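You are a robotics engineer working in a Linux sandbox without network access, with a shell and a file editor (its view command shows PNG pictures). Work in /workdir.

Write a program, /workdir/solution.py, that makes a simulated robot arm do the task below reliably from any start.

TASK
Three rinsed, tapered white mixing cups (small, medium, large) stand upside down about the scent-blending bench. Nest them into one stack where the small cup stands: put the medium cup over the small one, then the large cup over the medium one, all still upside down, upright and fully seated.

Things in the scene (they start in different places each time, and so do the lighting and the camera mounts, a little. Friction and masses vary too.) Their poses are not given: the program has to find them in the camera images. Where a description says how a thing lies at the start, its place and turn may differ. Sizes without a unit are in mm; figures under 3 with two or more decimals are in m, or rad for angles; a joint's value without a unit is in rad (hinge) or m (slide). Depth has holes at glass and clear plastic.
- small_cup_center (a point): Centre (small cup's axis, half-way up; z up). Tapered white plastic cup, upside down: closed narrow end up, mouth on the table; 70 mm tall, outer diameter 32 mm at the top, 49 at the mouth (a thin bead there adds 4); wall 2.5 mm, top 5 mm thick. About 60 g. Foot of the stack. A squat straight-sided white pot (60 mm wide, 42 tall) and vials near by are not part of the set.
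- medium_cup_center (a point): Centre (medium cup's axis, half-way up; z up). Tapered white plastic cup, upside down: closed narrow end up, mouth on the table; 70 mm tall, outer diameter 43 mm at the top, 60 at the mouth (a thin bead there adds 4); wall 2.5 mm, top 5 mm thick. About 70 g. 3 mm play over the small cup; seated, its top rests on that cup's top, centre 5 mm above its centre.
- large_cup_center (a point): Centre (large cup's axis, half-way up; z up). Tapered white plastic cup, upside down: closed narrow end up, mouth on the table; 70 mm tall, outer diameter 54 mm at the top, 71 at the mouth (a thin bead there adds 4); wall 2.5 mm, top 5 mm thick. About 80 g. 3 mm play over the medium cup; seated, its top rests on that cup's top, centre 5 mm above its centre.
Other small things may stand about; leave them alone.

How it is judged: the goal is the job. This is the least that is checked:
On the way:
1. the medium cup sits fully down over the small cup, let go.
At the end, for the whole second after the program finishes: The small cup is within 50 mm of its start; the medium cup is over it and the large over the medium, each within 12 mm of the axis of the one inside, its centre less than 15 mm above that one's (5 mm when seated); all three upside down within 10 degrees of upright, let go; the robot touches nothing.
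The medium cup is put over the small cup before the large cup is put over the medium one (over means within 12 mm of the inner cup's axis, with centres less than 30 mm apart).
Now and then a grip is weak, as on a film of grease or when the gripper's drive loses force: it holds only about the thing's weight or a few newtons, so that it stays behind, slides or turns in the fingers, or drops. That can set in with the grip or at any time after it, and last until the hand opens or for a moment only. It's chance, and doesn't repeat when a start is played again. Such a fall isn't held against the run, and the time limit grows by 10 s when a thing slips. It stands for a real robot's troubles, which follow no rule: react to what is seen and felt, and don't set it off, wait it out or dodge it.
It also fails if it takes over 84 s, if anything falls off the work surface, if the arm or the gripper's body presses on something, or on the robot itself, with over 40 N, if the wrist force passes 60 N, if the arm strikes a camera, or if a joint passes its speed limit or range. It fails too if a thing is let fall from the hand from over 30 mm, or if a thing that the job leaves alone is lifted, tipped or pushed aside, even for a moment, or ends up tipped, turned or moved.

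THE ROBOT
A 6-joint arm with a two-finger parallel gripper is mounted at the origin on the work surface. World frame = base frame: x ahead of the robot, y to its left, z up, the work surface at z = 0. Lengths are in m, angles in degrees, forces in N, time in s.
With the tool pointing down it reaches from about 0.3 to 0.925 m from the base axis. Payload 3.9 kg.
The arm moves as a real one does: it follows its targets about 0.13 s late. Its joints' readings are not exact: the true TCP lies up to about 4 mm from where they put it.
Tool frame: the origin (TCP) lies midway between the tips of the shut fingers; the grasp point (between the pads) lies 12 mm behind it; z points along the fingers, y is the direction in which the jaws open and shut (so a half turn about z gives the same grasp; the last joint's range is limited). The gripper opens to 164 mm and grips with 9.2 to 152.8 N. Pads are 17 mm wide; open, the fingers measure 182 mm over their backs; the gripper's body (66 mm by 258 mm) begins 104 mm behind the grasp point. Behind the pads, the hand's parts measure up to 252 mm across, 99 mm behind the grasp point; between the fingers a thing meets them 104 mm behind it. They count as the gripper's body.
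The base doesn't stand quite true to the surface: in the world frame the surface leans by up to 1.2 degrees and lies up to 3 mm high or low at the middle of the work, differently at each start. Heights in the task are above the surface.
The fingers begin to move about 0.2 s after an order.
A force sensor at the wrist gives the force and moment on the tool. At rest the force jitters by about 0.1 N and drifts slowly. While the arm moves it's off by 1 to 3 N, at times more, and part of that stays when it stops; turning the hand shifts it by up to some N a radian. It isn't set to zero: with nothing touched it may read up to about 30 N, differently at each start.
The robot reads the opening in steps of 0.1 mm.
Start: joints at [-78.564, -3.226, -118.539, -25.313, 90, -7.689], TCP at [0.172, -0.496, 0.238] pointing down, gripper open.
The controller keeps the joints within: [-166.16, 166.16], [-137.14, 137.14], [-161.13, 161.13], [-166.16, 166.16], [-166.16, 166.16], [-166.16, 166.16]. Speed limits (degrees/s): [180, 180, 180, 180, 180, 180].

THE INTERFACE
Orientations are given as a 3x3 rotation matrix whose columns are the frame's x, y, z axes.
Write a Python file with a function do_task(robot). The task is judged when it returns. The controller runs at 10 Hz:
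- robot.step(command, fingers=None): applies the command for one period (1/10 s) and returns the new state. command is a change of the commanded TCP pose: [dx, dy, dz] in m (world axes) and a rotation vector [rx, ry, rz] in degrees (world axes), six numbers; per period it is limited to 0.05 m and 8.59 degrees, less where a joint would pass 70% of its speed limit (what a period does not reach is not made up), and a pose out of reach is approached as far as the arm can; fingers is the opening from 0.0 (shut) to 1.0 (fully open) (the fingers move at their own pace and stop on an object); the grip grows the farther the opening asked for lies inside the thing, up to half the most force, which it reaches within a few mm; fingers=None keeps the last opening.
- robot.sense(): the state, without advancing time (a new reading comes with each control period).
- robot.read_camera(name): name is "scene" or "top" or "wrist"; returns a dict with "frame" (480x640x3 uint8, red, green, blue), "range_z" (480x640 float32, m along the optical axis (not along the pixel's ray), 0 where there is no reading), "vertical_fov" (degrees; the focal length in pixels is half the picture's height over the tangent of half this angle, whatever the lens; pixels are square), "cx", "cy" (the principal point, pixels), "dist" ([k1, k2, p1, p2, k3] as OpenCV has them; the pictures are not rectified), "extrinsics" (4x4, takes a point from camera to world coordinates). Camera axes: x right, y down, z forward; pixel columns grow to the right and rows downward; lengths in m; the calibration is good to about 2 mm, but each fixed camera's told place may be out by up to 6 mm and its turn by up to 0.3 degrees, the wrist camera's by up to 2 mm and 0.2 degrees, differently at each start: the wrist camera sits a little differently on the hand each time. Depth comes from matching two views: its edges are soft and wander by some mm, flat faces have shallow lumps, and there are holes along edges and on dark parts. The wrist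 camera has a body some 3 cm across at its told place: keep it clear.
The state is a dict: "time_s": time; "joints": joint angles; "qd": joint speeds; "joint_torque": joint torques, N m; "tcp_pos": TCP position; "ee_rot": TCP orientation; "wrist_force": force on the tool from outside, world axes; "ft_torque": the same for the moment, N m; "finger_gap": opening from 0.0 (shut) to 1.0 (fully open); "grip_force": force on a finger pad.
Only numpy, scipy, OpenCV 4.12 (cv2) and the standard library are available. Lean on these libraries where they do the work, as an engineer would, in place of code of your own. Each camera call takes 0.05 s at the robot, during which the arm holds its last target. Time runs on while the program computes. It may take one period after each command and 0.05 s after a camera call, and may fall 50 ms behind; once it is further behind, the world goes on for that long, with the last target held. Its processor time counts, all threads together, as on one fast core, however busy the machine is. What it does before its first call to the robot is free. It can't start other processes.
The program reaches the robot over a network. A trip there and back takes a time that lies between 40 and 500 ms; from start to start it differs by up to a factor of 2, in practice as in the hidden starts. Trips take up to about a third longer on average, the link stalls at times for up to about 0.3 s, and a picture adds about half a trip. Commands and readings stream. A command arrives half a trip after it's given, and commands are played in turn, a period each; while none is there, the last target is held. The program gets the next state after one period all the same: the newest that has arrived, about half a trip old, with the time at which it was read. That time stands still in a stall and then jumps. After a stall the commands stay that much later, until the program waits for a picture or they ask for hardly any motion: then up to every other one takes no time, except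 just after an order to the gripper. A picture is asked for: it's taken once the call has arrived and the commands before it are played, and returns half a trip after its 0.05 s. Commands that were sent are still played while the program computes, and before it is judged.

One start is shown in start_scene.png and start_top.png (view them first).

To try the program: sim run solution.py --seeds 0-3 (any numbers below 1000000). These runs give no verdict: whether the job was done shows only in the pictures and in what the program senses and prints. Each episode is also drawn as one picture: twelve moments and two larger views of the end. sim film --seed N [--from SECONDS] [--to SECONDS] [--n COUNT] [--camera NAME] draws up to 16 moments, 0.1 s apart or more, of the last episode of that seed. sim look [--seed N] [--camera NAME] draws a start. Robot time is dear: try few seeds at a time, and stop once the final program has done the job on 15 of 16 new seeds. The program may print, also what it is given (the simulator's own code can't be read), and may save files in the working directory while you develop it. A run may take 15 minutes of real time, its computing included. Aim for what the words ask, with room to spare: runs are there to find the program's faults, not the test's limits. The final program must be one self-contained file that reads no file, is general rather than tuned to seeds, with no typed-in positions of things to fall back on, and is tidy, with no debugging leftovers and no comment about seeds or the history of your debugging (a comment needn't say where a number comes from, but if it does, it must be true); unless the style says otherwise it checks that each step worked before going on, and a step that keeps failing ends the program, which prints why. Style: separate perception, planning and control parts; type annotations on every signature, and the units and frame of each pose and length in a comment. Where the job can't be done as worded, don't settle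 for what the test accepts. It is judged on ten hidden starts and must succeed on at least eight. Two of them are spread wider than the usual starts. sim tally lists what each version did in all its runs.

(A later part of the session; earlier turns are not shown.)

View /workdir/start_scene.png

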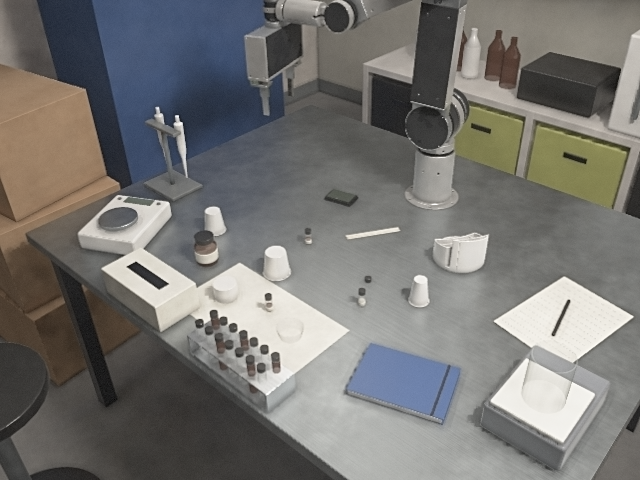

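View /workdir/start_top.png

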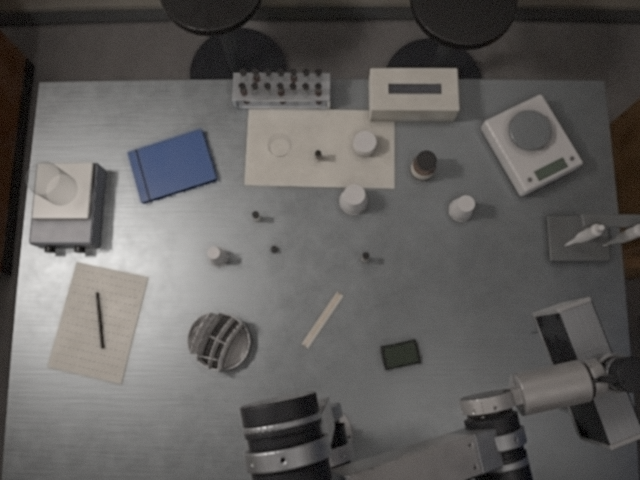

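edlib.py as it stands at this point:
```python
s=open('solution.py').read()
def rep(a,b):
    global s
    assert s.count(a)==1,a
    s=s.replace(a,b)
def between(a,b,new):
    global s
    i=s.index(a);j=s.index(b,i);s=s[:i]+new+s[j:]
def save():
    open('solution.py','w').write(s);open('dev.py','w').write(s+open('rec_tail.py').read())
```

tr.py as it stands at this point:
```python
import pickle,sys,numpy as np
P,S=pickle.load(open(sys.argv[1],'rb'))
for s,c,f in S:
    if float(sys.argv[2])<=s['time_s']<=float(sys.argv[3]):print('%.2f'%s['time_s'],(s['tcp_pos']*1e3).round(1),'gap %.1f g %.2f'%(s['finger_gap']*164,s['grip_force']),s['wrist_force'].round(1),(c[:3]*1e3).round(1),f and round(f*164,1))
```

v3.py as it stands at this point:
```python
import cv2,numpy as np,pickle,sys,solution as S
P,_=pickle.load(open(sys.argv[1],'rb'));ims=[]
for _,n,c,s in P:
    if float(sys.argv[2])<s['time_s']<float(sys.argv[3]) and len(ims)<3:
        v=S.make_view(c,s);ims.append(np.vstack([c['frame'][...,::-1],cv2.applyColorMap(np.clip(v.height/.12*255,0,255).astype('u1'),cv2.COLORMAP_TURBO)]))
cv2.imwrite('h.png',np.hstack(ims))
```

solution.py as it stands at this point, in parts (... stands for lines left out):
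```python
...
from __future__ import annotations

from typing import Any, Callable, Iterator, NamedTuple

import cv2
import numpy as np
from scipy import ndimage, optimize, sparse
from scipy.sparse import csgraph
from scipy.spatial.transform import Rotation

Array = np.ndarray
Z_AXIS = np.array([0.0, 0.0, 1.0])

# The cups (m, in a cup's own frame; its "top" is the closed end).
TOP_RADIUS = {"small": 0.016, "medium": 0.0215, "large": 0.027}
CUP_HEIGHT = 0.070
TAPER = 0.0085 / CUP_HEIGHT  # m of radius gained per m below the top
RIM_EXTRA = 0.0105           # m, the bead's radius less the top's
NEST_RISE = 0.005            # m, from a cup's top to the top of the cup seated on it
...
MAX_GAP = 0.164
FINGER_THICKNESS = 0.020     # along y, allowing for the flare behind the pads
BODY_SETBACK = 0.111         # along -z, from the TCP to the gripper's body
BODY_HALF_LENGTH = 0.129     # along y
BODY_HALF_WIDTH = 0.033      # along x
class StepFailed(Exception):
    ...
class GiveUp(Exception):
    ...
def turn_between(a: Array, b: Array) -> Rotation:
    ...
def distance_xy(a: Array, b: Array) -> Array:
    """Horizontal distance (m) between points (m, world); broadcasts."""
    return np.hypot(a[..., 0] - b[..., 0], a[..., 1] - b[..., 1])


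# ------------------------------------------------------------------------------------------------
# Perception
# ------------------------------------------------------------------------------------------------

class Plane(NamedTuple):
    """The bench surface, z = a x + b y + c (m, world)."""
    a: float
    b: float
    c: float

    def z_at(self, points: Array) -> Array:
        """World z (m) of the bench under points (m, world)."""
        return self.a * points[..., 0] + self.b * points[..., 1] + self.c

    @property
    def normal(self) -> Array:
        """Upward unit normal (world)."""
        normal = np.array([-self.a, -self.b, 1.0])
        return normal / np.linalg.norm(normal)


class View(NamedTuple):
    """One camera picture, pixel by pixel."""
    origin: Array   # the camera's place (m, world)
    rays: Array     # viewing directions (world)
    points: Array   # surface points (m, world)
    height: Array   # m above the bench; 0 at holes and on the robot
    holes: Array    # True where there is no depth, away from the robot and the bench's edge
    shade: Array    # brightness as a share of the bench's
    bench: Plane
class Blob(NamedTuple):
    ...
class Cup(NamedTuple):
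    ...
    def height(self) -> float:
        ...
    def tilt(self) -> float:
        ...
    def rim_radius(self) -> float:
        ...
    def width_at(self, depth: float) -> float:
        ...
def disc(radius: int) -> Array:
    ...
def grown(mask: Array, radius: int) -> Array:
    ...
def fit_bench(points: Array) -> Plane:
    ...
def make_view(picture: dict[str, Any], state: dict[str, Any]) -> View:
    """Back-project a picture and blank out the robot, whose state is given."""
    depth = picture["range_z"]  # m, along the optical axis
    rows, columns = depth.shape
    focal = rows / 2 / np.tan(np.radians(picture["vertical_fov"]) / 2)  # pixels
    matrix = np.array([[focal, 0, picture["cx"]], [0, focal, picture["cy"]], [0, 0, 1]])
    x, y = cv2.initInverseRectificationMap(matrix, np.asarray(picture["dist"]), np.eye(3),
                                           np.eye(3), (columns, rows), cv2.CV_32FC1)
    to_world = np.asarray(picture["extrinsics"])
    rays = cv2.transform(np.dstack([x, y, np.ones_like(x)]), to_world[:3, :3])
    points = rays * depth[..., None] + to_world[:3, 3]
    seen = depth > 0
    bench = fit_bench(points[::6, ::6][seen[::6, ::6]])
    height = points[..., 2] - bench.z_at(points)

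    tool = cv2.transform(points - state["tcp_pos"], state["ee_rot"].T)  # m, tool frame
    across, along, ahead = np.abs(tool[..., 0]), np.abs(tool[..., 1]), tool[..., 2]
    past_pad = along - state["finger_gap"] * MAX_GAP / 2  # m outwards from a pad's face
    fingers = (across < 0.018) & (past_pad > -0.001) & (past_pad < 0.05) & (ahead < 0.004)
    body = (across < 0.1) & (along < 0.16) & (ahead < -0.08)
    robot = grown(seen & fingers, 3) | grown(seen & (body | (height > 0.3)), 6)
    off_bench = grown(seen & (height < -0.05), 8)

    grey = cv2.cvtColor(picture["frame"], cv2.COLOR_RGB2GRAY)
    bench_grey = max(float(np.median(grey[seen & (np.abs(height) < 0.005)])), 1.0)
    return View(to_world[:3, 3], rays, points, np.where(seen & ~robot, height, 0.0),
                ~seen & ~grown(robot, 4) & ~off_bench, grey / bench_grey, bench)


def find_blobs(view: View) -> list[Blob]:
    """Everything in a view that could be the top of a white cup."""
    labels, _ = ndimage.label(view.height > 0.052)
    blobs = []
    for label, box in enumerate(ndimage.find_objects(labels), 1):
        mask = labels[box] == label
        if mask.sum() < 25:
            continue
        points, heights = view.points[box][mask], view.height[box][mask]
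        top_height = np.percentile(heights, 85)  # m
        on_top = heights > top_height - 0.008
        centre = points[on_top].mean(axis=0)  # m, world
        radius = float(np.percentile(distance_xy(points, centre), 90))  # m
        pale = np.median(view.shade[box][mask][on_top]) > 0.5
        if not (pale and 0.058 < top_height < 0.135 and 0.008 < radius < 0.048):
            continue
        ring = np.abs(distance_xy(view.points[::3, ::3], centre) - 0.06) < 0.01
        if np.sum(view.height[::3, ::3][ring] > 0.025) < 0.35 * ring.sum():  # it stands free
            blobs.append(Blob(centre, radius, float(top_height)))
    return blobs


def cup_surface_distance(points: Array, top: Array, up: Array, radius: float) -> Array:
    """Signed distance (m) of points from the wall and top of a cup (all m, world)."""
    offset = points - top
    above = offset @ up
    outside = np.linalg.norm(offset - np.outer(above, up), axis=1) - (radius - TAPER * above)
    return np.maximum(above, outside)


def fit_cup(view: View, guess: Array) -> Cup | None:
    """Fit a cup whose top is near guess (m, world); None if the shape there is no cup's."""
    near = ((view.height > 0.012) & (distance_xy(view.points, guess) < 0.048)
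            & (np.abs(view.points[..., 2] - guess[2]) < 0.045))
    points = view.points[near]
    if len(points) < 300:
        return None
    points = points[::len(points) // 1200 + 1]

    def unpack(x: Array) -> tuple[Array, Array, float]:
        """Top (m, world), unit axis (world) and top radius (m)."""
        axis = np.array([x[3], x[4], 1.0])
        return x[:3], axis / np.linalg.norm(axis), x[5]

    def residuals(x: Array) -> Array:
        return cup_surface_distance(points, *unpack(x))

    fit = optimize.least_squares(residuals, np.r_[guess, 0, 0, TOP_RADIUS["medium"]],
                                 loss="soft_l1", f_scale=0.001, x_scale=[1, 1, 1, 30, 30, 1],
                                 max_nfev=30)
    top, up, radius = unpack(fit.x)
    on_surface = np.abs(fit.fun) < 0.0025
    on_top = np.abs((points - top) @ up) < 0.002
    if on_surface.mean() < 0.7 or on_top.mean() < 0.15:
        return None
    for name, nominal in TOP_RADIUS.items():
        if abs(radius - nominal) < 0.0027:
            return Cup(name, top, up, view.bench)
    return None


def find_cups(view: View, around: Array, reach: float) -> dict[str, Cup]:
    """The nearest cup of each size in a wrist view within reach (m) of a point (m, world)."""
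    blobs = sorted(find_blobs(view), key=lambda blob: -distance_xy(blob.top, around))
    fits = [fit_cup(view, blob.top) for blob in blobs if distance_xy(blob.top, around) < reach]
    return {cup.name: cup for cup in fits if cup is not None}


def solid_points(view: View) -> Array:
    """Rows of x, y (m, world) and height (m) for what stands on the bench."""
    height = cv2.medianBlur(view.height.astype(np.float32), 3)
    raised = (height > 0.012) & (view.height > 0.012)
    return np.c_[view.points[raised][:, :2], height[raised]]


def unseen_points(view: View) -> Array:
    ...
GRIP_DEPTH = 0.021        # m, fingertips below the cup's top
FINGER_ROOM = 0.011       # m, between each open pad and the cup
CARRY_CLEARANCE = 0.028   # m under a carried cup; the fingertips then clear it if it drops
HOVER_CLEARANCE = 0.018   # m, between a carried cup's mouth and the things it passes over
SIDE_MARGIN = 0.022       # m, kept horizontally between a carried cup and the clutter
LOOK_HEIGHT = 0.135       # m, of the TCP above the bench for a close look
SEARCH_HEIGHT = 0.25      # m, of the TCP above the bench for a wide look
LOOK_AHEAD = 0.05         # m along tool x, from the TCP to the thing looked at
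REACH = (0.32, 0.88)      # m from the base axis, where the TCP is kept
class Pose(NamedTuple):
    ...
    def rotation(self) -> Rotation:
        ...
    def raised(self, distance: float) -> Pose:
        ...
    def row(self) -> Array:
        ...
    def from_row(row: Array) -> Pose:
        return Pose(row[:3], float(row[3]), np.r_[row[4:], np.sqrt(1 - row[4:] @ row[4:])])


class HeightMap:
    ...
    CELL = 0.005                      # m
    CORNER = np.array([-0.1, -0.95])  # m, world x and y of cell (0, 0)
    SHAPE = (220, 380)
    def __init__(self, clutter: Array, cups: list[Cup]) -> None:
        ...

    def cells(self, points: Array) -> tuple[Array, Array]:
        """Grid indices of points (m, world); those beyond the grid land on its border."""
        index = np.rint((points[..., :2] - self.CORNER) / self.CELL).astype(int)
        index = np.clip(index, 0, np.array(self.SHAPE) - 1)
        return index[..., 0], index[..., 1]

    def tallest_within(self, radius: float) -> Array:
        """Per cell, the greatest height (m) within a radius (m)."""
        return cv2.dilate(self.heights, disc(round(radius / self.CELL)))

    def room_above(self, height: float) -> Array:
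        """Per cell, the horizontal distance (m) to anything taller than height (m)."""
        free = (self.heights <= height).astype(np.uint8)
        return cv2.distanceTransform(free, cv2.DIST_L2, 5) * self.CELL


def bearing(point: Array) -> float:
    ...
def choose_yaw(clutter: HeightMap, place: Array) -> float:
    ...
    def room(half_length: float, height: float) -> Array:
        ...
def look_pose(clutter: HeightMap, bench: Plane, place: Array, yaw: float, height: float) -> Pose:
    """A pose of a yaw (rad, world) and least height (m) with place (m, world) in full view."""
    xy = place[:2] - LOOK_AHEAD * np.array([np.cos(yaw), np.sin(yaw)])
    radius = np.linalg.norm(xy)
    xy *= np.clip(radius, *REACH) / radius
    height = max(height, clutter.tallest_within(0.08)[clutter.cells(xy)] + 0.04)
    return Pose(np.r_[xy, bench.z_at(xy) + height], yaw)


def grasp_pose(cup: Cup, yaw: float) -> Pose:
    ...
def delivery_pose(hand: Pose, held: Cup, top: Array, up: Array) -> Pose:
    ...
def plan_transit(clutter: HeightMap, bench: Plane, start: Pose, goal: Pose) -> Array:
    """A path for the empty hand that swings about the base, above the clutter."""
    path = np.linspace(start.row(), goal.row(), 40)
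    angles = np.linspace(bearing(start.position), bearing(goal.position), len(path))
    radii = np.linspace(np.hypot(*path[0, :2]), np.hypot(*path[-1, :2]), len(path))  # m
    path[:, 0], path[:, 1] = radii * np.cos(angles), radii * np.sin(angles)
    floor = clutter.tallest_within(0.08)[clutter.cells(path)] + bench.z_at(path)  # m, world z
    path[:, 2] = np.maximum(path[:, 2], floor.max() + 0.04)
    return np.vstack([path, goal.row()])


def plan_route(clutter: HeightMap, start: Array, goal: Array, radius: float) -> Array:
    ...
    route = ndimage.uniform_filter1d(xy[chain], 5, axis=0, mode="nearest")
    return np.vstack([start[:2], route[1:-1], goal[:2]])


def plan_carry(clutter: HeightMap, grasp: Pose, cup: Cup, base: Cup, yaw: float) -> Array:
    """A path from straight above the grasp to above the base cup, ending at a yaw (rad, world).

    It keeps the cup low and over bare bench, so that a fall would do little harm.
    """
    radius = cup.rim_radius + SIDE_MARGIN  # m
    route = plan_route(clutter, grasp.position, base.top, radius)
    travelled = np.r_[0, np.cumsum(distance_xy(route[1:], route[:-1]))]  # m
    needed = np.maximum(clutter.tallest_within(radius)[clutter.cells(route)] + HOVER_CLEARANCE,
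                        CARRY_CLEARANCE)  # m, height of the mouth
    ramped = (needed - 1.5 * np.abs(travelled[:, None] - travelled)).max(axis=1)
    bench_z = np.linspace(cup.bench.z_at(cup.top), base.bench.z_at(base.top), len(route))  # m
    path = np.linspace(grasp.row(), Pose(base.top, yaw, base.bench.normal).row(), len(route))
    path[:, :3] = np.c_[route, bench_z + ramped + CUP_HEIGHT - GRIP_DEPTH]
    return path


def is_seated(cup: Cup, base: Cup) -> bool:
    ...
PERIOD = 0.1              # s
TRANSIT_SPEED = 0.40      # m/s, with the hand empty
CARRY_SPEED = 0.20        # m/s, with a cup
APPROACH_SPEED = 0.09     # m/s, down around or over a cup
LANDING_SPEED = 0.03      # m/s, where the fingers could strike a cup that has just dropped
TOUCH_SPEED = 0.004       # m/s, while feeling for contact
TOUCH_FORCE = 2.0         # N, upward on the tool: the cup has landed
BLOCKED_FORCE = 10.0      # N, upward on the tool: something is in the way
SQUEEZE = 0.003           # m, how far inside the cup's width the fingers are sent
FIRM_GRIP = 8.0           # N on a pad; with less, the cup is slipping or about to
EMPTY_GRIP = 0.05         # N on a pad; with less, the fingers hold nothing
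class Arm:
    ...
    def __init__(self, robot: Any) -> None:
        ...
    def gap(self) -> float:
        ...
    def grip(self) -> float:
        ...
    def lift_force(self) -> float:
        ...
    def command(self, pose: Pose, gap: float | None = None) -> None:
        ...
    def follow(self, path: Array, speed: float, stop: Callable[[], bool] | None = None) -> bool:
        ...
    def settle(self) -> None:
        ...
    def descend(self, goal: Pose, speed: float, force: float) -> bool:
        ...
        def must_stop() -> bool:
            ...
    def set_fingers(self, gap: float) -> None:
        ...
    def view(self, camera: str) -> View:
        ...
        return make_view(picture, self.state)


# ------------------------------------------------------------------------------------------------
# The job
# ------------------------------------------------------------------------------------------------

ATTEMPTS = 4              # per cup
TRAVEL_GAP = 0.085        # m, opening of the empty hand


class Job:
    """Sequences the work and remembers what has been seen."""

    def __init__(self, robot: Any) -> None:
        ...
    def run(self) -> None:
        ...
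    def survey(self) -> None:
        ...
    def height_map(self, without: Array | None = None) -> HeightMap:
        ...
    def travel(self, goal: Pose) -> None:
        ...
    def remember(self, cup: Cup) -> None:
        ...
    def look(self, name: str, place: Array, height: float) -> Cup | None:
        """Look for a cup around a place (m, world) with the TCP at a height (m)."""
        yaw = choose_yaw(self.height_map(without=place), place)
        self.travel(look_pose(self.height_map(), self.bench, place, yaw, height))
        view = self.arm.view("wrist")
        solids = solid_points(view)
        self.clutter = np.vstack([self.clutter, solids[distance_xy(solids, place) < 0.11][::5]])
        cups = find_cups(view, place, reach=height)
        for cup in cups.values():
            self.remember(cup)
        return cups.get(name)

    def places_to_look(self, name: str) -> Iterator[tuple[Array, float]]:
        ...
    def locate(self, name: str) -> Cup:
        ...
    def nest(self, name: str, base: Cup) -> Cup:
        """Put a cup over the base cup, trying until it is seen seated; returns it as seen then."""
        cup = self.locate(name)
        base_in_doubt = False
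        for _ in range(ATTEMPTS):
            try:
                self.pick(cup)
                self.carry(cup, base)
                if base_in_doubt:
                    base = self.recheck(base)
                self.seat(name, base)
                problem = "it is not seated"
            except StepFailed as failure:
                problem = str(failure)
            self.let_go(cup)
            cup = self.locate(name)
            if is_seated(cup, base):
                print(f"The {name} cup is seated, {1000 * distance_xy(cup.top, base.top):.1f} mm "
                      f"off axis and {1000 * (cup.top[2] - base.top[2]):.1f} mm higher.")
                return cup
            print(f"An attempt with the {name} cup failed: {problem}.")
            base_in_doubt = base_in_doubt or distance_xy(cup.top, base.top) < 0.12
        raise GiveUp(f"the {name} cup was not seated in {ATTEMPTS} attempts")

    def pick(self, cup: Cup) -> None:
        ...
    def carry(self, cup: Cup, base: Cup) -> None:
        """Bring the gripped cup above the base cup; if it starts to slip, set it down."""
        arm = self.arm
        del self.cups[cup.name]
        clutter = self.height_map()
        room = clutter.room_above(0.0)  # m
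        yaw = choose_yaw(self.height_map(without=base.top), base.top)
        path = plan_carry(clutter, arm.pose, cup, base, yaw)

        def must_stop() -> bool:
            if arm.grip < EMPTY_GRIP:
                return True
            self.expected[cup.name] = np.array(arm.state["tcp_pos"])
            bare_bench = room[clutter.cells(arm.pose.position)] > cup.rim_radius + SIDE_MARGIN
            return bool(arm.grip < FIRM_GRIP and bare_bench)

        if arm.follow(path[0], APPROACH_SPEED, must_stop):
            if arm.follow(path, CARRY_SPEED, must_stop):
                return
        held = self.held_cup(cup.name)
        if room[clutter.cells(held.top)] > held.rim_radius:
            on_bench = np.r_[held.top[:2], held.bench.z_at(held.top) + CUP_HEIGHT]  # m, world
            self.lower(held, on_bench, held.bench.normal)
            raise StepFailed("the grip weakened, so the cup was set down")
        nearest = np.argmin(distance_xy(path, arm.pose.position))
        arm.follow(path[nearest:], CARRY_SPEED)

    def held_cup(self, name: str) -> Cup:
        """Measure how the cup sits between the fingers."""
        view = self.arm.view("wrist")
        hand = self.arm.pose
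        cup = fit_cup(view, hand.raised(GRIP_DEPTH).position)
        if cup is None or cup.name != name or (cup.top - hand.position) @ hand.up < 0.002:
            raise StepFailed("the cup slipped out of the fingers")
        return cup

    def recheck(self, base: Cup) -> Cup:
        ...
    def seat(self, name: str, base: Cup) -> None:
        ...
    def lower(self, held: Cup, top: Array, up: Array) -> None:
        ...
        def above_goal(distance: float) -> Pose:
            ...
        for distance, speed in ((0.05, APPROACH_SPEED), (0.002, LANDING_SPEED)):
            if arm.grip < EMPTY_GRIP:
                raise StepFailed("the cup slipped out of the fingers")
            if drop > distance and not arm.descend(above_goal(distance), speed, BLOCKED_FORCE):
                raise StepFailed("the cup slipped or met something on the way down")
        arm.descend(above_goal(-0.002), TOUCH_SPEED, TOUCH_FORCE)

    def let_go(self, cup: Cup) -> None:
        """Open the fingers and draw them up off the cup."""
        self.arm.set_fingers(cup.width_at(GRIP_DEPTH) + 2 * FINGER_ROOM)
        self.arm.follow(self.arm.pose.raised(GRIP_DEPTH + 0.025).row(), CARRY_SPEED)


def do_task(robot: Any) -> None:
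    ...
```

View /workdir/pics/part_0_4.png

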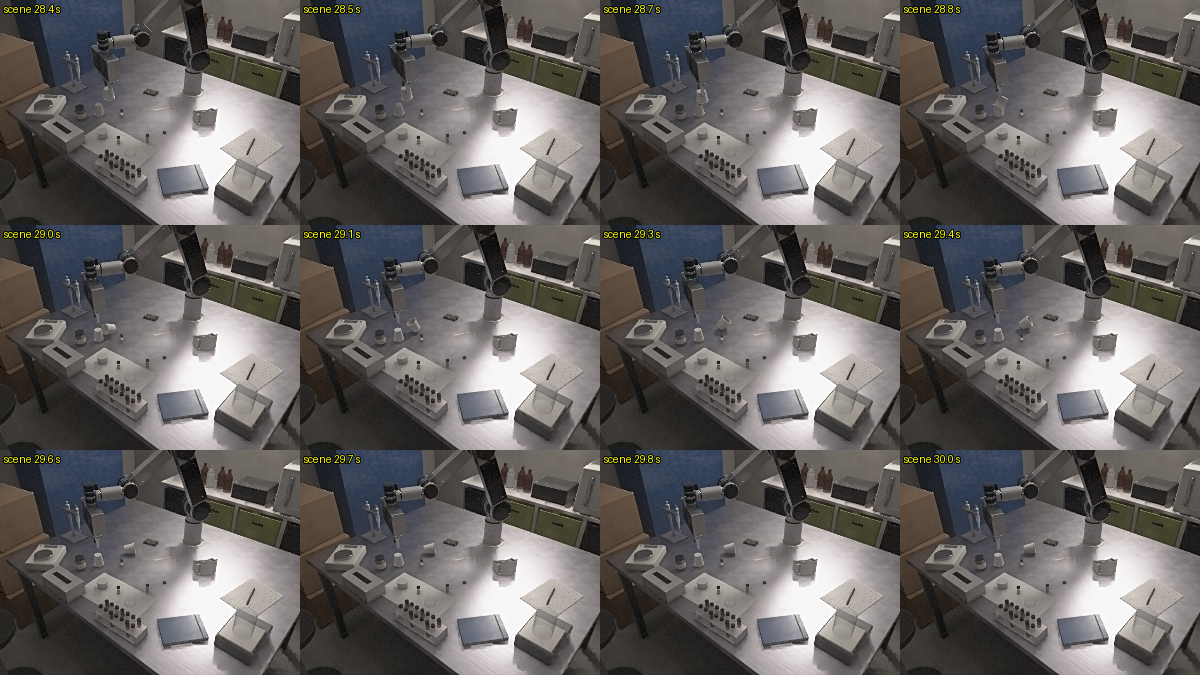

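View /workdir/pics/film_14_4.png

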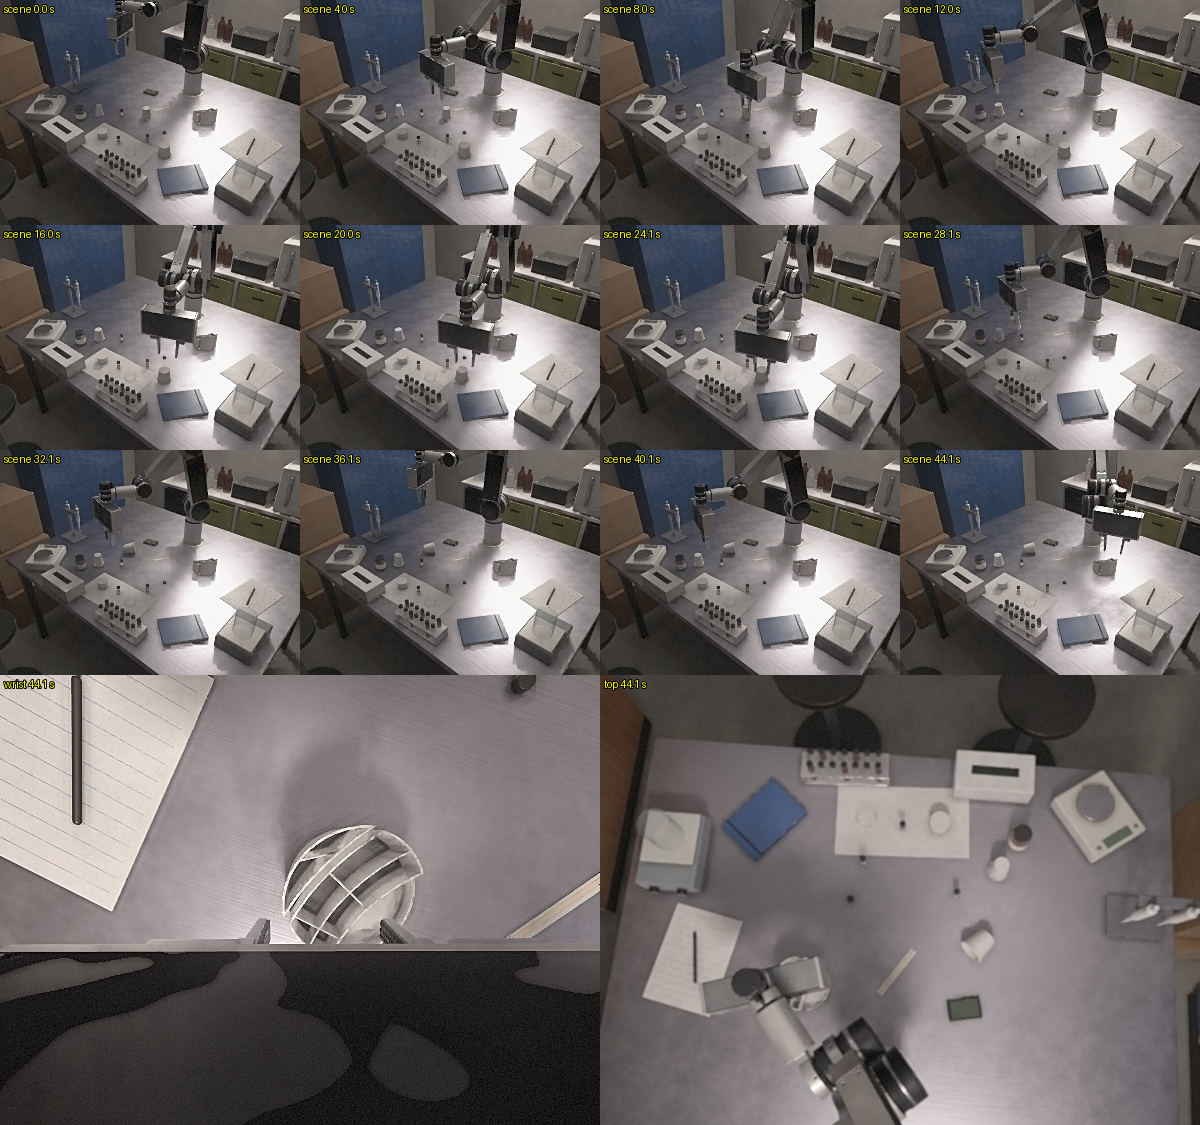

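```bash
cd /workdir; cat > t2.py <<'E'
import pickle,glob,numpy as np,types,collections
src=open('solution.py').read().replace("pale = np.median(view.shade[box][mask][on_top]) >","SH[tuple(centre)]=np.median(view.shade[box][mask][on_top]); pale = 9 >").replace("    if on_surface.mean() <","    L[:]=[radius,on_surface.mean(),on_top.mean()]\n    if on_surface.mean() <")
import sys;S=types.ModuleType('S');sys.modules['S']=S;S.SH={};S.L=[0,0,0];exec(src,S.__dict__)
np.set_printoptions(precision=4,suppress=True,linewidth=160)
G=collections.defaultdict(list)
for f in sorted(glob.glob('data/run*')):
    P,T=pickle.load(open(f,'rb'))
    g=[s['grip_force'] for s,_,_ in T if s['grip_force']>8];G['grip'].append([np.percentile(g,15),np.percentile(g,85)])
    for _,n,c,s in P:
        v=S.make_view(c,s)
        if s['grip_force']>5:
            cup=S.fit_cup(v,s['tcp_pos']+[0,0,.021]);G['held',cup and cup.name].append(S.L+(list(s['ee_rot'].T@(cup.top-s['tcp_pos']))+[np.degrees(cup.tilt)] if cup else []));continue
        for b in S.find_blobs(v):
            sh=S.SH[tuple(b.top)]
            if n=='wrist':
                if S.distance_xy(b.top,s['tcp_pos'])>.22:continue
                cup=S.fit_cup(v,b.top)
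                if cup:G[n,cup.name,'tall' if cup.height>.082 else ''].append([sh,cup.height,np.degrees(cup.tilt)]+S.L)
                else:G[n,'rej'].append([sh,b.height]+S.L)
            elif s['time_s']<1:
                k='cup' if abs(b.height-.07)<.009 and .33<b.top[0]<.68 and abs(b.top[1])<.55 else 'other'
                G[n,k].append([sh,b.height,b.radius])
for k,v in G.items():print(k,len(v),'\n  ',np.min(v,0),'\n  ',np.max(v,0))
E
python3 t2.py
```

```text
grip 11 
   [19.0316 22.3877] 
   [51.38   65.8033]
('top', 'other') 18 
   [0.3725 0.0779 0.0254] 
   [1.2    0.0876 0.0475]
('top', 'cup') 33 
   [1.0189 0.0667 0.0143] 
   [1.6211 0.0742 0.0283]
('scene', 'cup') 33 
   [0.7022 0.0641 0.0167] 
   [2.069  0.0752 0.0327]
('scene', 'other') 18 
   [0.3504 0.0804 0.0129] 
   [0.6972 0.1014 0.0462]
('wrist', 'small', '') 12 
   [1.1718 0.0693 0.1529 0.0153 0.9735 0.3349] 
   [1.3333 0.0704 2.0493 0.0165 1.     0.6682]
('wrist', 'medium', '') 34 
   [0.9595 0.0696 0.0983 0.0205 0.9853 0.2726] 
   [1.413  0.0755 1.1941 0.0215 1.     0.7718]
('held', 'medium') 10 
   [ 0.0203  0.999   0.5052 -0.0013 -0.0008 -0.0212  0.1274] 
   [ 0.022   1.      0.6062  0.0008  0.0013 -0.0201  1.3196]
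('wrist', 'large', '') 30 
   [1.125  0.0696 0.0032 0.0261 0.9879 0.686 ] 
   [1.442  0.0804 0.5272 0.027  1.     0.826 ]
('held', 'large') 11 
   [ 0.0256  0.9992  0.6172 -0.0006 -0.0011 -0.0214  0.1215] 
   [ 0.0272  1.      0.673   0.0009  0.001  -0.0202  0.7705]
('wrist', 'large', 'tall') 26 
   [0.3295 0.0843 0.084  0.0249 0.9709 0.6115] 
   [0.5912 0.0852 1.3618 0.027  1.     0.9213]
('wrist', 'rej') 2 
   [0.3846 0.0653 0.0243 0.6177 0.4582] 
   [1.2381 0.0852 0.0322 0.9991 0.5286]
```

```bash
cd /workdir; cat > ed.py <<'E'
from edlib import *
rep("grown(seen & fingers, 3) | grown(seen & (body | (height > 0.3)), 6)","grown(seen & (fingers | body | (height > 0.3)), 6)")
rep("[on_top]) > 0.5","[on_top]) > 0.62")
rep('''        cups = find_cups(view, place, reach=height)
        for cup in cups.values():
''','''        cups = {cup.name: cup for cup in find_cups(view, place, reach=height)
                if is_plausible(cup, self.expected.get("small"))}
        for cup in cups.values():
''')
between("def find_cups","def solid_points",'''def find_cups(view: View, around: Array, reach: float) -> list[Cup]:
    """Cup shapes in a wrist view within reach (m) of a point (m, world), the nearest last."""
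    blobs = sorted(find_blobs(view), key=lambda blob: -distance_xy(blob.top, around))
    fits = [fit_cup(view, blob.top) for blob in blobs if distance_xy(blob.top, around) < reach]
    return [cup for cup in fits if cup is not None]


def is_plausible(cup: Cup, stack: Array | None) -> bool:
    """Rule out jars: a level cup away from the stack (m, world) must be of a cup's height."""
    on_stack = stack is not None and distance_xy(cup.top, stack) < 0.045
    return bool(on_stack or abs(cup.height - CUP_HEIGHT) < 0.007 or cup.tilt > np.radians(7))


''')
between("    def tallest_within","    def room_above",'''    def tallest_near(self, points: Array, radius: float) -> Array:
        """For each of the points (m, world), the greatest height (m) within a radius (m)."""
        occupied = self.heights > 0
        near = cdist(np.atleast_2d(points)[:, :2], self.centres[occupied]) <= radius
        return (near * self.heights[occupied]).max(axis=1, initial=0.0)

    def hand_floor(self, points: Array) -> Array:
        """The TCP heights (m) over points (m, world) below which the hand might touch clutter."""
        return np.maximum(self.tallest_near(points, 0.08), self.body_floor(points))

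    def body_floor(self, points: Array) -> Array:
        """The TCP heights (m) over points (m, world) below which the body might touch clutter."""
        return self.tallest_near(points, BODY_HALF_LENGTH + SIDE_MARGIN) - BODY_SETBACK

''')
rep("clutter.tallest_within(0.08)[clutter.cells(xy)]","clutter.hand_floor(xy)[0]")
rep("clutter.tallest_within(0.08)[clutter.cells(path)]","clutter.hand_floor(path)")
rep('''    needed = np.maximum(clutter.tallest_within(radius)[clutter.cells(route)] + HOVER_CLEARANCE,
                        CARRY_CLEARANCE)  # m, height of the mouth
''','''    over_base = distance_xy(route, base.top) < radius + base.rim_radius
    obstacles = np.max([clutter.tallest_near(route, radius), over_base * base.height,
                        clutter.body_floor(route) - (CUP_HEIGHT - GRIP_DEPTH)], axis=0)  # m
    needed = np.maximum(obstacles + HOVER_CLEARANCE, CARRY_CLEARANCE)  # m, height of the mouth
''')
rep("It keeps the cup low and over bare bench, so that a fall would do little harm.","It keeps the cup low and over bare bench, so that a fall would do little harm. The map must\n    hold neither of the two cups.")
rep('''        yaw = choose_yaw(self.height_map(without=base.top), base.top)
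        path = plan_carry(clutter, arm.pose, cup, base, yaw)
''','''        others = self.height_map(without=base.top)
        path = plan_carry(others, arm.pose, cup, base, choose_yaw(others, base.top))
''')
rep('''                if base_in_doubt:
                    base = self.recheck(base)
                self.seat(name, base)
''','''                base = self.seat(name, base, base_in_doubt)
''')
between("    def held_cup","    def let_go",'''    def require_grip(self) -> None:
        """Fail the step if the fingers feel nothing between them."""
        if self.arm.grip < EMPTY_GRIP:
            raise StepFailed("the cup slipped out of the fingers")

    def held_cup(self, name: str) -> Cup:
        """Measure how the cup sits in the fingers; if that is unclear, take it to be as gripped."""
        view = self.arm.view("wrist")
        self.require_grip()
        hand = self.arm.pose
        as_gripped = Cup(name, hand.raised(GRIP_DEPTH).position, hand.up, view.bench)
        cup = fit_cup(view, as_gripped.top)
        return cup if cup is not None and cup.name == name else as_gripped

    def recheck(self, base: Cup) -> Cup:
        """Measure the base cup again, drawing the held cup out of the line of sight."""
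        hover = self.arm.pose
        aside = hover.position - 0.07 * hover.rotation.as_matrix()[:, 0]  # m, world
        self.arm.follow(hover._replace(position=aside).raised(0.02).row(), CARRY_SPEED)
        for cup in find_cups(self.arm.view("wrist"), base.top, reach=0.06):
            if cup.name == base.name:
                self.remember(cup)
        self.arm.follow(hover.row(), CARRY_SPEED)
        return self.cups[base.name]

    def seat(self, name: str, base: Cup, base_in_doubt: bool) -> Cup:
        """Lower the held cup over the base cup; returns the base cup as last measured."""
        hover = self.arm.pose
        for look_again in (base_in_doubt, True, True):
            if look_again:
                base = self.recheck(base)
            if self.lower(self.held_cup(name), base.top + NEST_RISE * base.up, base.bench.normal):
                return base
            print(f"The {name} cup met something on the way down.")
            self.arm.follow(hover.row(), APPROACH_SPEED)
        raise GiveUp(f"the {name} cup does not go down over the {base.name} one")

    def lower(self, held: Cup, top: Array, up: Array) -> bool:
        """Land the held cup along up (world) with its top at top (m, world); False if blocked."""
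        arm = self.arm
        goal = delivery_pose(arm.pose, held, top, up)

        def above_goal(distance: float) -> Pose:
            """The goal, raised by a distance (m)."""
            return goal._replace(position=goal.position + distance * up)

        self.expected[held.name] = top
        drop = max(held.top[2] - top[2], 0.002)  # m
        arm.follow(above_goal(drop).row(), APPROACH_SPEED)
        for distance, speed in ((0.05, APPROACH_SPEED), (0.002, LANDING_SPEED)):  # m, m/s
            self.require_grip()
            if drop > distance and not arm.descend(above_goal(distance), speed, BLOCKED_FORCE):
                self.require_grip()
                return False
        arm.descend(above_goal(-0.002), TOUCH_SPEED, TOUCH_FORCE)
        return True

''')
rep("from scipy.spatial.transform","from scipy.spatial.distance import cdist\nfrom scipy.spatial.transform")
rep('''-> Pose:
        return Pose(row[:3]''','''-> Pose:
        """The inverse of row()."""
        return Pose(row[:3]''')
rep("ATTEMPTS = 4 ","ATTEMPTS = 5 ")
save()
E
python3 ed.py; python3 t2.py | grep -A2 held
cat dev.py inj_tail.py > inj.py; cat >> inj.py <<'E'
DROP={'medium':.13}
_seat=Job.seat
def _s(self,name,base,d):
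    r=self.arm.robot;o=r.step;n=[0]
    def st(c,f=None):
        if name=='large' and 'x' not in _done and self.arm.pose.position[2]<base.top[2]+.03:
            _done.add('x');n[0]=3;f=.061/MAX_GAP;print('inject descent',r.sense()['time_s'])
        elif n[0]:
            n[0]-=1
            if not n[0] and f is None:f=.056/MAX_GAP
        return o(c,f)
    r.step=st
    try:return _seat(self,name,base,d)
    finally:r.step=o
Job.seat=_s
E
sim run inj.py --seeds 9
```

```text
('held', 'medium') 10 
   [ 0.0201  0.9991  0.5171 -0.0013 -0.0007 -0.0212  0.0643] 
   [ 0.0221  1.      0.6154  0.0009  0.0013 -0.02    1.1746]
--
('held', 'large') 11 
   [ 0.0256  1.      0.6202 -0.0012 -0.0011 -0.0214  0.0312] 
   [ 0.0278  1.      0.6832  0.0011  0.0011 -0.0202  0.7038]
seed 9: ran (48.84 s, 1.21 s of it while the program computed)
  peaks (forces smoothed over 0.04 s; joint_speed as a share of its limit): {'wrist_N': 21.09, 'joint_speed': 0.24}
  printed:
    inject medium 10.7833
    An attempt with the medium cup failed: the cup slipped out of the fingers.
    The medium cup met something on the way down.
    The medium cup is seated, 0.8 mm off axis and 5.0 mm higher.
    inject descent 44.8583
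    The large cup is seated, 1.5 mm off axis and 5.0 mm higher.
    look@0.7 look@4.2 pick@6.2 carry@8.5 held_cup@11.1 let_go@11.7 look@12.7 pick@14.0 carry@16.3 recheck@18.0 held_cup@19.7 lower@20.2 recheck@24.4 held_cup@26.1 lower@26.6 let_go@30.7 look@31.7 look@32.9 pick@35.5 carry@37.8 held_cup@42.9 lower@43.5 let_go@45.3 look@46.3 data/run_1799217587348.pkl
seed 9 drawn, picture: /workdir/pics/film_15_9.png
1 run
```

```bash
cd /workdir; F=data/run_1799217587348.pkl; python3 tr.py $F 19.5 23.6; python3 v3.py $F 18 26; python3 - <<E
import pickle,numpy as np,solution as S
np.set_printoptions(precision=4,suppress=True)
P,_=pickle.load(open('$F','rb'))
for _,n,c,s in P[2:]:
    v=S.make_view(c,s);print(s['time_s'],s['tcp_pos'],[(k.name,k.top,k.up) for k in S.find_cups(v,s['tcp_pos'],.13)], 'HELD',s['grip_force']>1 and S.fit_cup(v,s['tcp_pos']+[0,0,.021]))
E
```

View /workdir/h.png

```text
19.53 [503.1 301.5 150.3] gap 46.4 g 55.71 [-3.8 -0.7 -4. ] [15.   9.  -5.2] None
19.63 [517.2 310.  145.3] gap 46.4 g 55.71 [-3.9 -0.4 -4.2] [10.   6.  -3.5] None
19.73 [530.  317.6 140.5] gap 46.4 g 55.71 [-2.6  0.4 -4. ] [ 5.   3.  -1.7] None
19.83 [538.7 323.  137.4] gap 46.4 g 55.71 [-2.2  0.6 -4.2] [0. 0. 0.] None
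19.93 [542.6 325.5 136.2] gap 46.4 g 55.71 [-2.6 -0.2 -4.5] [0. 0. 0.] None
20.03 [543.4 326.2 136.2] gap 46.4 g 55.71 [-3.3 -0.1 -4.2] [0. 0. 0.] None
20.35 [543.6 326.6 136.3] gap 46.4 g 55.71 [-3.3 -0.5 -4.1] [ 0.3  1.2 -0. ] None
20.45 [543.8 327.1 136.3] gap 46.4 g 55.71 [-3.5 -0.4 -3.7] [ 0.3  1.2 -0. ] None
20.55 [544.1 328.2 136.3] gap 46.4 g 55.71 [-3.6 -0.8 -3.9] [ 0.3  1.2 -0. ] None
20.65 [544.3 329.3 136.2] gap 46.4 g 55.71 [-2.8 -0.2 -3.8] [-0.  -0.  -2.8] None
20.75 [544.4 330.  135.1] gap 46.4 g 55.71 [-3.4 -0.8 -4.2] [-0.  -0.  -5.5] None
20.85 [545.4 330.6 132.5] gap 46.4 g 55.71 [-2.9  0.1 -2.7] [-0.1 -0.1 -8.3] None
20.95 [545.1 330.5 126. ] gap 46.4 g 55.71 [-3.2 -0.8 -3.5] [-0.1 -0.1 -8.3] None
21.05 [544.6 330.2 117.6] gap 46.4 g 55.71 [-3.3 -0.7 -3.6] [-0.  -0.  -5.5] None
21.15 [544.2 330.1 110.1] gap 45.5 g 6.68 [-3.4 -0.2 -5.2] [-0.  -0.  -2.8] None
21.25 [544.1 330.  105.2] gap 45.3 g 8.44 [-3.5 -0.4 -4.7] [0. 0. 0.] None
21.35 [544.1 330.  103.3] gap 45.3 g 8.57 [-3.7 -0.6 -4.1] [0. 0. 0.] None
21.45 [544.3 330.1 103.1] gap 45.3 g 8.58 [-3.4 -0.3 -3.7] [-0.  -0.  -0.9] None
21.55 [544.3 330.1 102.8] gap 45.3 g 8.58 [-3.4 -0.  -3.8] [-0.  -0.  -1.9] None
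21.65 [544.3 330.1 101.6] gap 45.3 g 8.59 [-3.6 -0.1 -4. ] [-0.  -0.  -2.8] None
21.75 [544.2 330.1  99.4] gap 45.3 g 8.59 [-3.4 -0.4 -3.8] [-0.  -0.  -2.8] None
21.85 [544.1 330.   96.6] gap 45.3 g 8.58 [-3.5  0.  -4. ] [-0.  -0.  -2.8] None
21.95 [544.1 330.   93.8] gap 45.3 g 8.58 [-3.4 -0.3 -4.1] [-0.  -0.  -2.8] None
22.05 [544.  330.   90.9] gap 45.3 g 8.58 [-3.4 -0.5 -3.5] [-0.  -0.  -2.8] None
22.15 [544.  330.   88.1] gap 45.3 g 8.58 [-3.3 -0.4 -3.6] [-0.  -0.  -2.8] None
22.25 [544.  330.   85.3] gap 45.3 g 8.58 [-3.8 -0.2 -3.9] [-0.  -0.  -2.8] None
22.35 [544.  330.   82.5] gap 45.3 g 8.58 [-3.3 -0.5 -4. ] [-0.  -0.  -2.8] None
22.45 [543.9 330.   79.7] gap 45.3 g 8.58 [-2.8 -0.3 -3.7] [-0.  -0.  -2.8] None
22.55 [543.9 329.9  76.8] gap 45.3 g 8.58 [-3.  -0.6 -3.7] [-0.  -0.  -2.8] None
22.65 [544.  329.8  74. ] gap 45.3 g 8.58 [-3.2 -0.5 -4. ] [-0.  -0.  -2.8] None
22.75 [544.  329.7  71.2] gap 45.3 g 8.58 [-3.4 -0.6 -3.6] [-0.  -0.  -2.8] None
22.85 [544.  329.7  68.4] gap 45.3 g 8.58 [-3.6 -0.7 -3.5] [-0.  -0.  -2.8] None
22.95 [544.  329.7  65.6] gap 45.3 g 8.58 [-3.5  0.1 -4.2] [-0.  -0.  -2.8] None
23.05 [543.9 329.6  62.7] gap 45.3 g 8.59 [-3.5 -0.6 -3.5] [-0.  -0.  -2.8] None
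23.15 [544.3 329.9  60.5] gap 45.3 g 9.63 [-7.4 -1.6 10.9] [-0.  -0.  -1.9] None
23.25 [545.9 330.7  59.9] gap 45.3 g 10.74 [-7.5 -3.  18. ] [0. 0. 5.] None
23.35 [545.8 330.5  60.1] gap 45.3 g 10.16 [-4.  -1.6  6.9] [-0.  -0.1  2.8] None
23.45 [543.6 329.5  60.7] gap 45.3 g 9.35 [-3.5 -0.3 -4.5] [-0.  -0.2  5.6] None
23.55 [542.6 328.9  63.6] gap 45.3 g 9.35 [-3.2 -0.4 -4.4] [-0.  -0.3  8.4] None
4.1 [0.4992 0.3016 0.1338] [('small', array([0.5435, 0.327 , 0.0687]), array([0.0079, 0.015 , 0.9999]))] HELD False
6.1167 [ 0.4735 -0.0621  0.1371] [('medium', array([ 0.5186, -0.0724,  0.0713]), array([0.0113, 0.0093, 0.9999]))] HELD False
11.625 [0.5105 0.2505 0.117 ] [('small', array([0.5428, 0.3272, 0.0683]), array([0.0034, 0.0066, 1.    ])), ('medium', array([0.4865, 0.245 , 0.0696]), array([0.001 , 0.0154, 0.9999]))] HELD False
13.9333 [0.444  0.2018 0.1354] [('medium', array([0.4853, 0.2451, 0.0696]), array([-0.0005,  0.0089,  1.    ]))] HELD False
19.0417 [0.4838 0.2908 0.1568] [('small', array([0.5446, 0.3278, 0.0687]), array([0.0501, 0.0335, 0.9982]))] HELD Cup(name='medium', top=array([0.4858, 0.2902, 0.1776]), up=array([0.0128, 0.0104, 0.9999]), bench=Plane(a=np.float64(-0.007927991762400124), b=np.float64(-0.008207315482216093), c=np.float64(0.005428857435752065)))
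20.1667 [0.5436 0.3265 0.1363] [] HELD Cup(name='medium', top=array([0.5446, 0.3251, 0.1568]), up=array([0.0065, 0.0077, 0.9999]), bench=Plane(a=np.float64(-0.00923926394262202), b=np.float64(-0.00903324124425383), c=np.float64(0.006502636253848509)))
25.3833 [0.4839 0.2907 0.1569] [('small', array([0.5448, 0.3275, 0.0687]), array([0.0345, 0.0186, 0.9992]))] HELD Cup(name='medium', top=array([0.4857, 0.2901, 0.1702]), up=array([0.0124, 0.0063, 0.9999]), bench=Plane(a=np.float64(-0.007964266878645135), b=np.float64(-0.008131976086875872), c=np.float64(0.005360238663932908)))
26.5083 [0.5436 0.3265 0.1363] [] HELD Cup(name='medium', top=array([0.5444, 0.3254, 0.1495]), up=array([0.0081, 0.0104, 0.9999]), bench=Plane(a=np.float64(-0.009256187770883696), b=np.float64(-0.009084414190944641), c=np.float64(0.0065352763495256025)))
32.825 [0.5022 0.3015 0.1337] [('medium', array([0.5456, 0.3276, 0.0737]), array([0.0108, 0.0129, 0.9999]))] HELD False
35.4333 [ 0.5111 -0.2869  0.1381] [('large', array([ 0.5532, -0.3171,  0.0732]), array([0.015 , 0.0133, 0.9998]))] HELD False
43.3667 [0.5457 0.3268 0.1412] [] HELD Cup(name='large', top=array([0.5466, 0.3253, 0.1618]), up=array([0.0078, 0.0092, 0.9999]), bench=Plane(a=np.float64(-0.00961793712686895), b=np.float64(-0.009296633324196491), c=np.float64(0.006854515262650183)))
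47.4 [0.503  0.3016 0.1338] [('large', array([0.5458, 0.329 , 0.0787]), array([0.0044, 0.005 , 1.    ]))] HELD False
```

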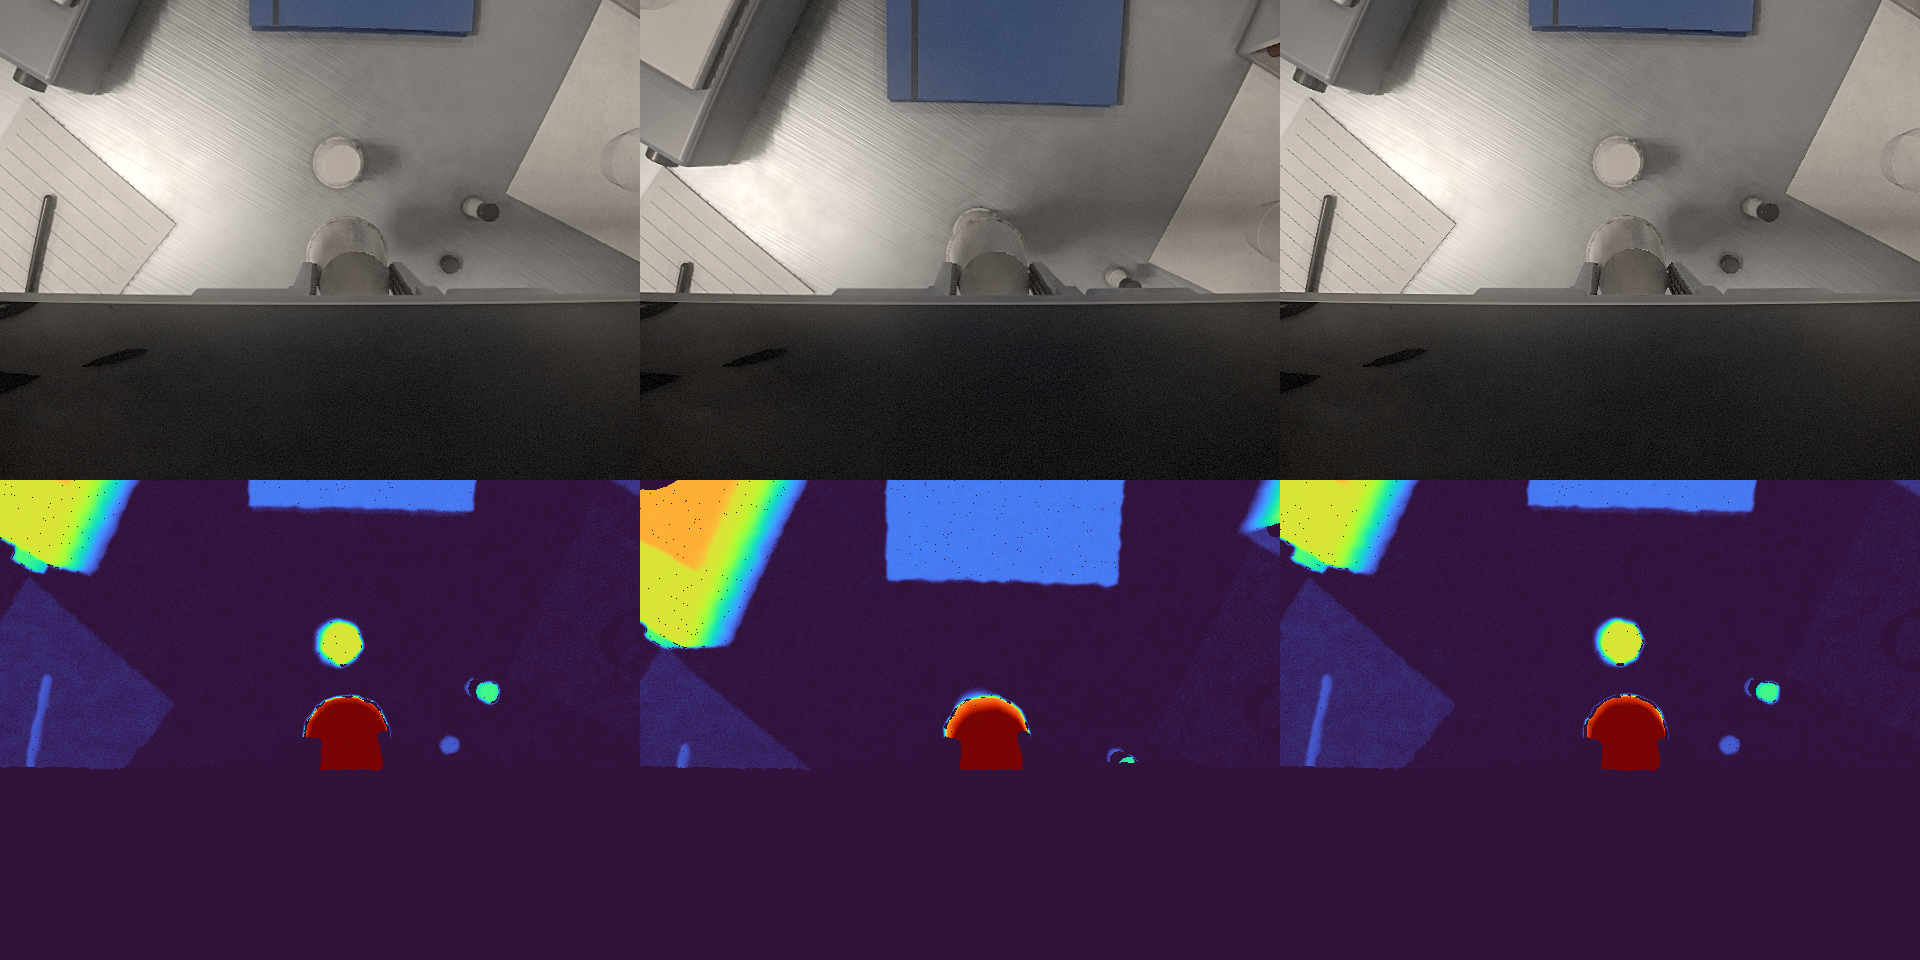

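```bash
cd /workdir; cat > ed.py <<'E'
from edlib import *
rep("    shade: Array    # brightness as a share of the bench's\n","")
between("\n    grey = cv2","    return View(","")
rep("grey / bench_grey, ","")
between("        pale = ","        if not (pale","")
rep("(pale and ","(")
rep("top of a white cup","top of a cup")
between("    \"\"\"Rule out jars","def solid_points",'''    """Rule out jars: a cup has a cup's height, unless it rests on the stack (m, world)."""
    from_stack = np.inf if stack is None else distance_xy(cup.top, stack)  # m
    leaning = cup.tilt > np.radians(7)
    return bool(abs(cup.height - CUP_HEIGHT) < 0.007 or from_stack < (0.1 if leaning else 0.045))


''')
rep('''                self.require_grip()
                return False
''','''                self.require_grip()
                # A cup that has slid down in the fingers lands a little early.
                return bool(arm.pose.position[2] - goal.position[2] < 0.015)
''')
save()
E
python3 ed.py; python3 -m pyflakes solution.py; awk 'length>100' solution.py; sim run solution.py --seeds 100-107
```

```text
seed 100: ran (36.13 s, 0.83 s of it while the program computed)
  peaks (forces smoothed over 0.04 s; joint_speed as a share of its limit): {'wrist_N': 8.44, 'joint_speed': 0.25}
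  printed:
    The medium cup is seated, 1.8 mm off axis and 5.0 mm higher.
    The large cup is seated, 0.8 mm off axis and 5.0 mm higher.
seed 101: ran (34.21 s, 0.77 s of it while the program computed)
  peaks (forces smoothed over 0.04 s; joint_speed as a share of its limit): {'wrist_N': 8.17, 'joint_speed': 0.39}
  printed:
    The medium cup is seated, 0.7 mm off axis and 5.0 mm higher.
    The large cup is seated, 0.5 mm off axis and 5.0 mm higher.
seed 102: ran (33.23 s, 0.78 s of it while the program computed)
  peaks (forces smoothed over 0.04 s; joint_speed as a share of its limit): {'wrist_N': 8.0, 'joint_speed': 0.24}
  printed:
    The medium cup is seated, 1.2 mm off axis and 5.0 mm higher.
    The large cup is seated, 0.6 mm off axis and 4.9 mm higher.
seed 103: ran (38.07 s, 0.84 s of it while the program computed)
  peaks (forces smoothed over 0.04 s; joint_speed as a share of its limit): {'wrist_N': 7.26, 'joint_speed': 0.23}
  printed:
    The medium cup is seated, 1.9 mm off axis and 5.0 mm higher.
    The large cup is seated, 0.8 mm off axis and 5.0 mm higher.
seed 104: ran (35.43 s, 0.78 s of it while the program computed)
  peaks (forces smoothed over 0.04 s; joint_speed as a share of its limit): {'wrist_N': 4.54, 'joint_speed': 0.23}
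  printed:
    The medium cup is seated, 0.6 mm off axis and 5.0 mm higher.
    The large cup is seated, 0.4 mm off axis and 4.9 mm higher.
seed 105: ran (35.75 s, 0.76 s of it while the program computed)
  peaks (forces smoothed over 0.04 s; joint_speed as a share of its limit): {'wrist_N': 6.98, 'joint_speed': 0.33}
  printed:
    The medium cup is seated, 0.6 mm off axis and 5.1 mm higher.
    The large cup is seated, 0.4 mm off axis and 5.2 mm higher.
seed 106: ran (37.06 s, 0.74 s of it while the program computed)
  peaks (forces smoothed over 0.04 s; joint_speed as a share of its limit): {'wrist_N': 6.14, 'joint_speed': 0.24}
  printed:
    The medium cup is seated, 0.7 mm off axis and 5.0 mm higher.
    The large cup is seated, 0.5 mm off axis and 5.0 mm higher.
seed 107: ran (39.19 s, 1.03 s of it while the program computed)
  peaks (forces smoothed over 0.04 s; joint_speed as a share of its limit): {'wrist_N': 8.51, 'joint_speed': 0.28}
  printed:
    An attempt with the medium cup failed: the cup slipped out of the fingers.
    The medium cup is seated, 1.4 mm off axis and 5.0 mm higher.
    The large cup is seated, 1.1 mm off axis and 5.0 mm higher.
seed 100 drawn, picture: /workdir/pics/film_23_100.png
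seed 101 drawn, picture: /workdir/pics/film_23_101.png
seed 102 drawn, picture: /workdir/pics/film_23_102.png
seed 103 drawn, picture: /workdir/pics/film_23_103.png
seed 104 drawn, picture: /workdir/pics/film_23_104.png
seed 105 drawn, picture: /workdir/pics/film_23_105.png
seed 106 drawn, picture: /workdir/pics/film_23_106.png
seed 107 drawn, picture: /workdir/pics/film_23_107.png
8 run
```

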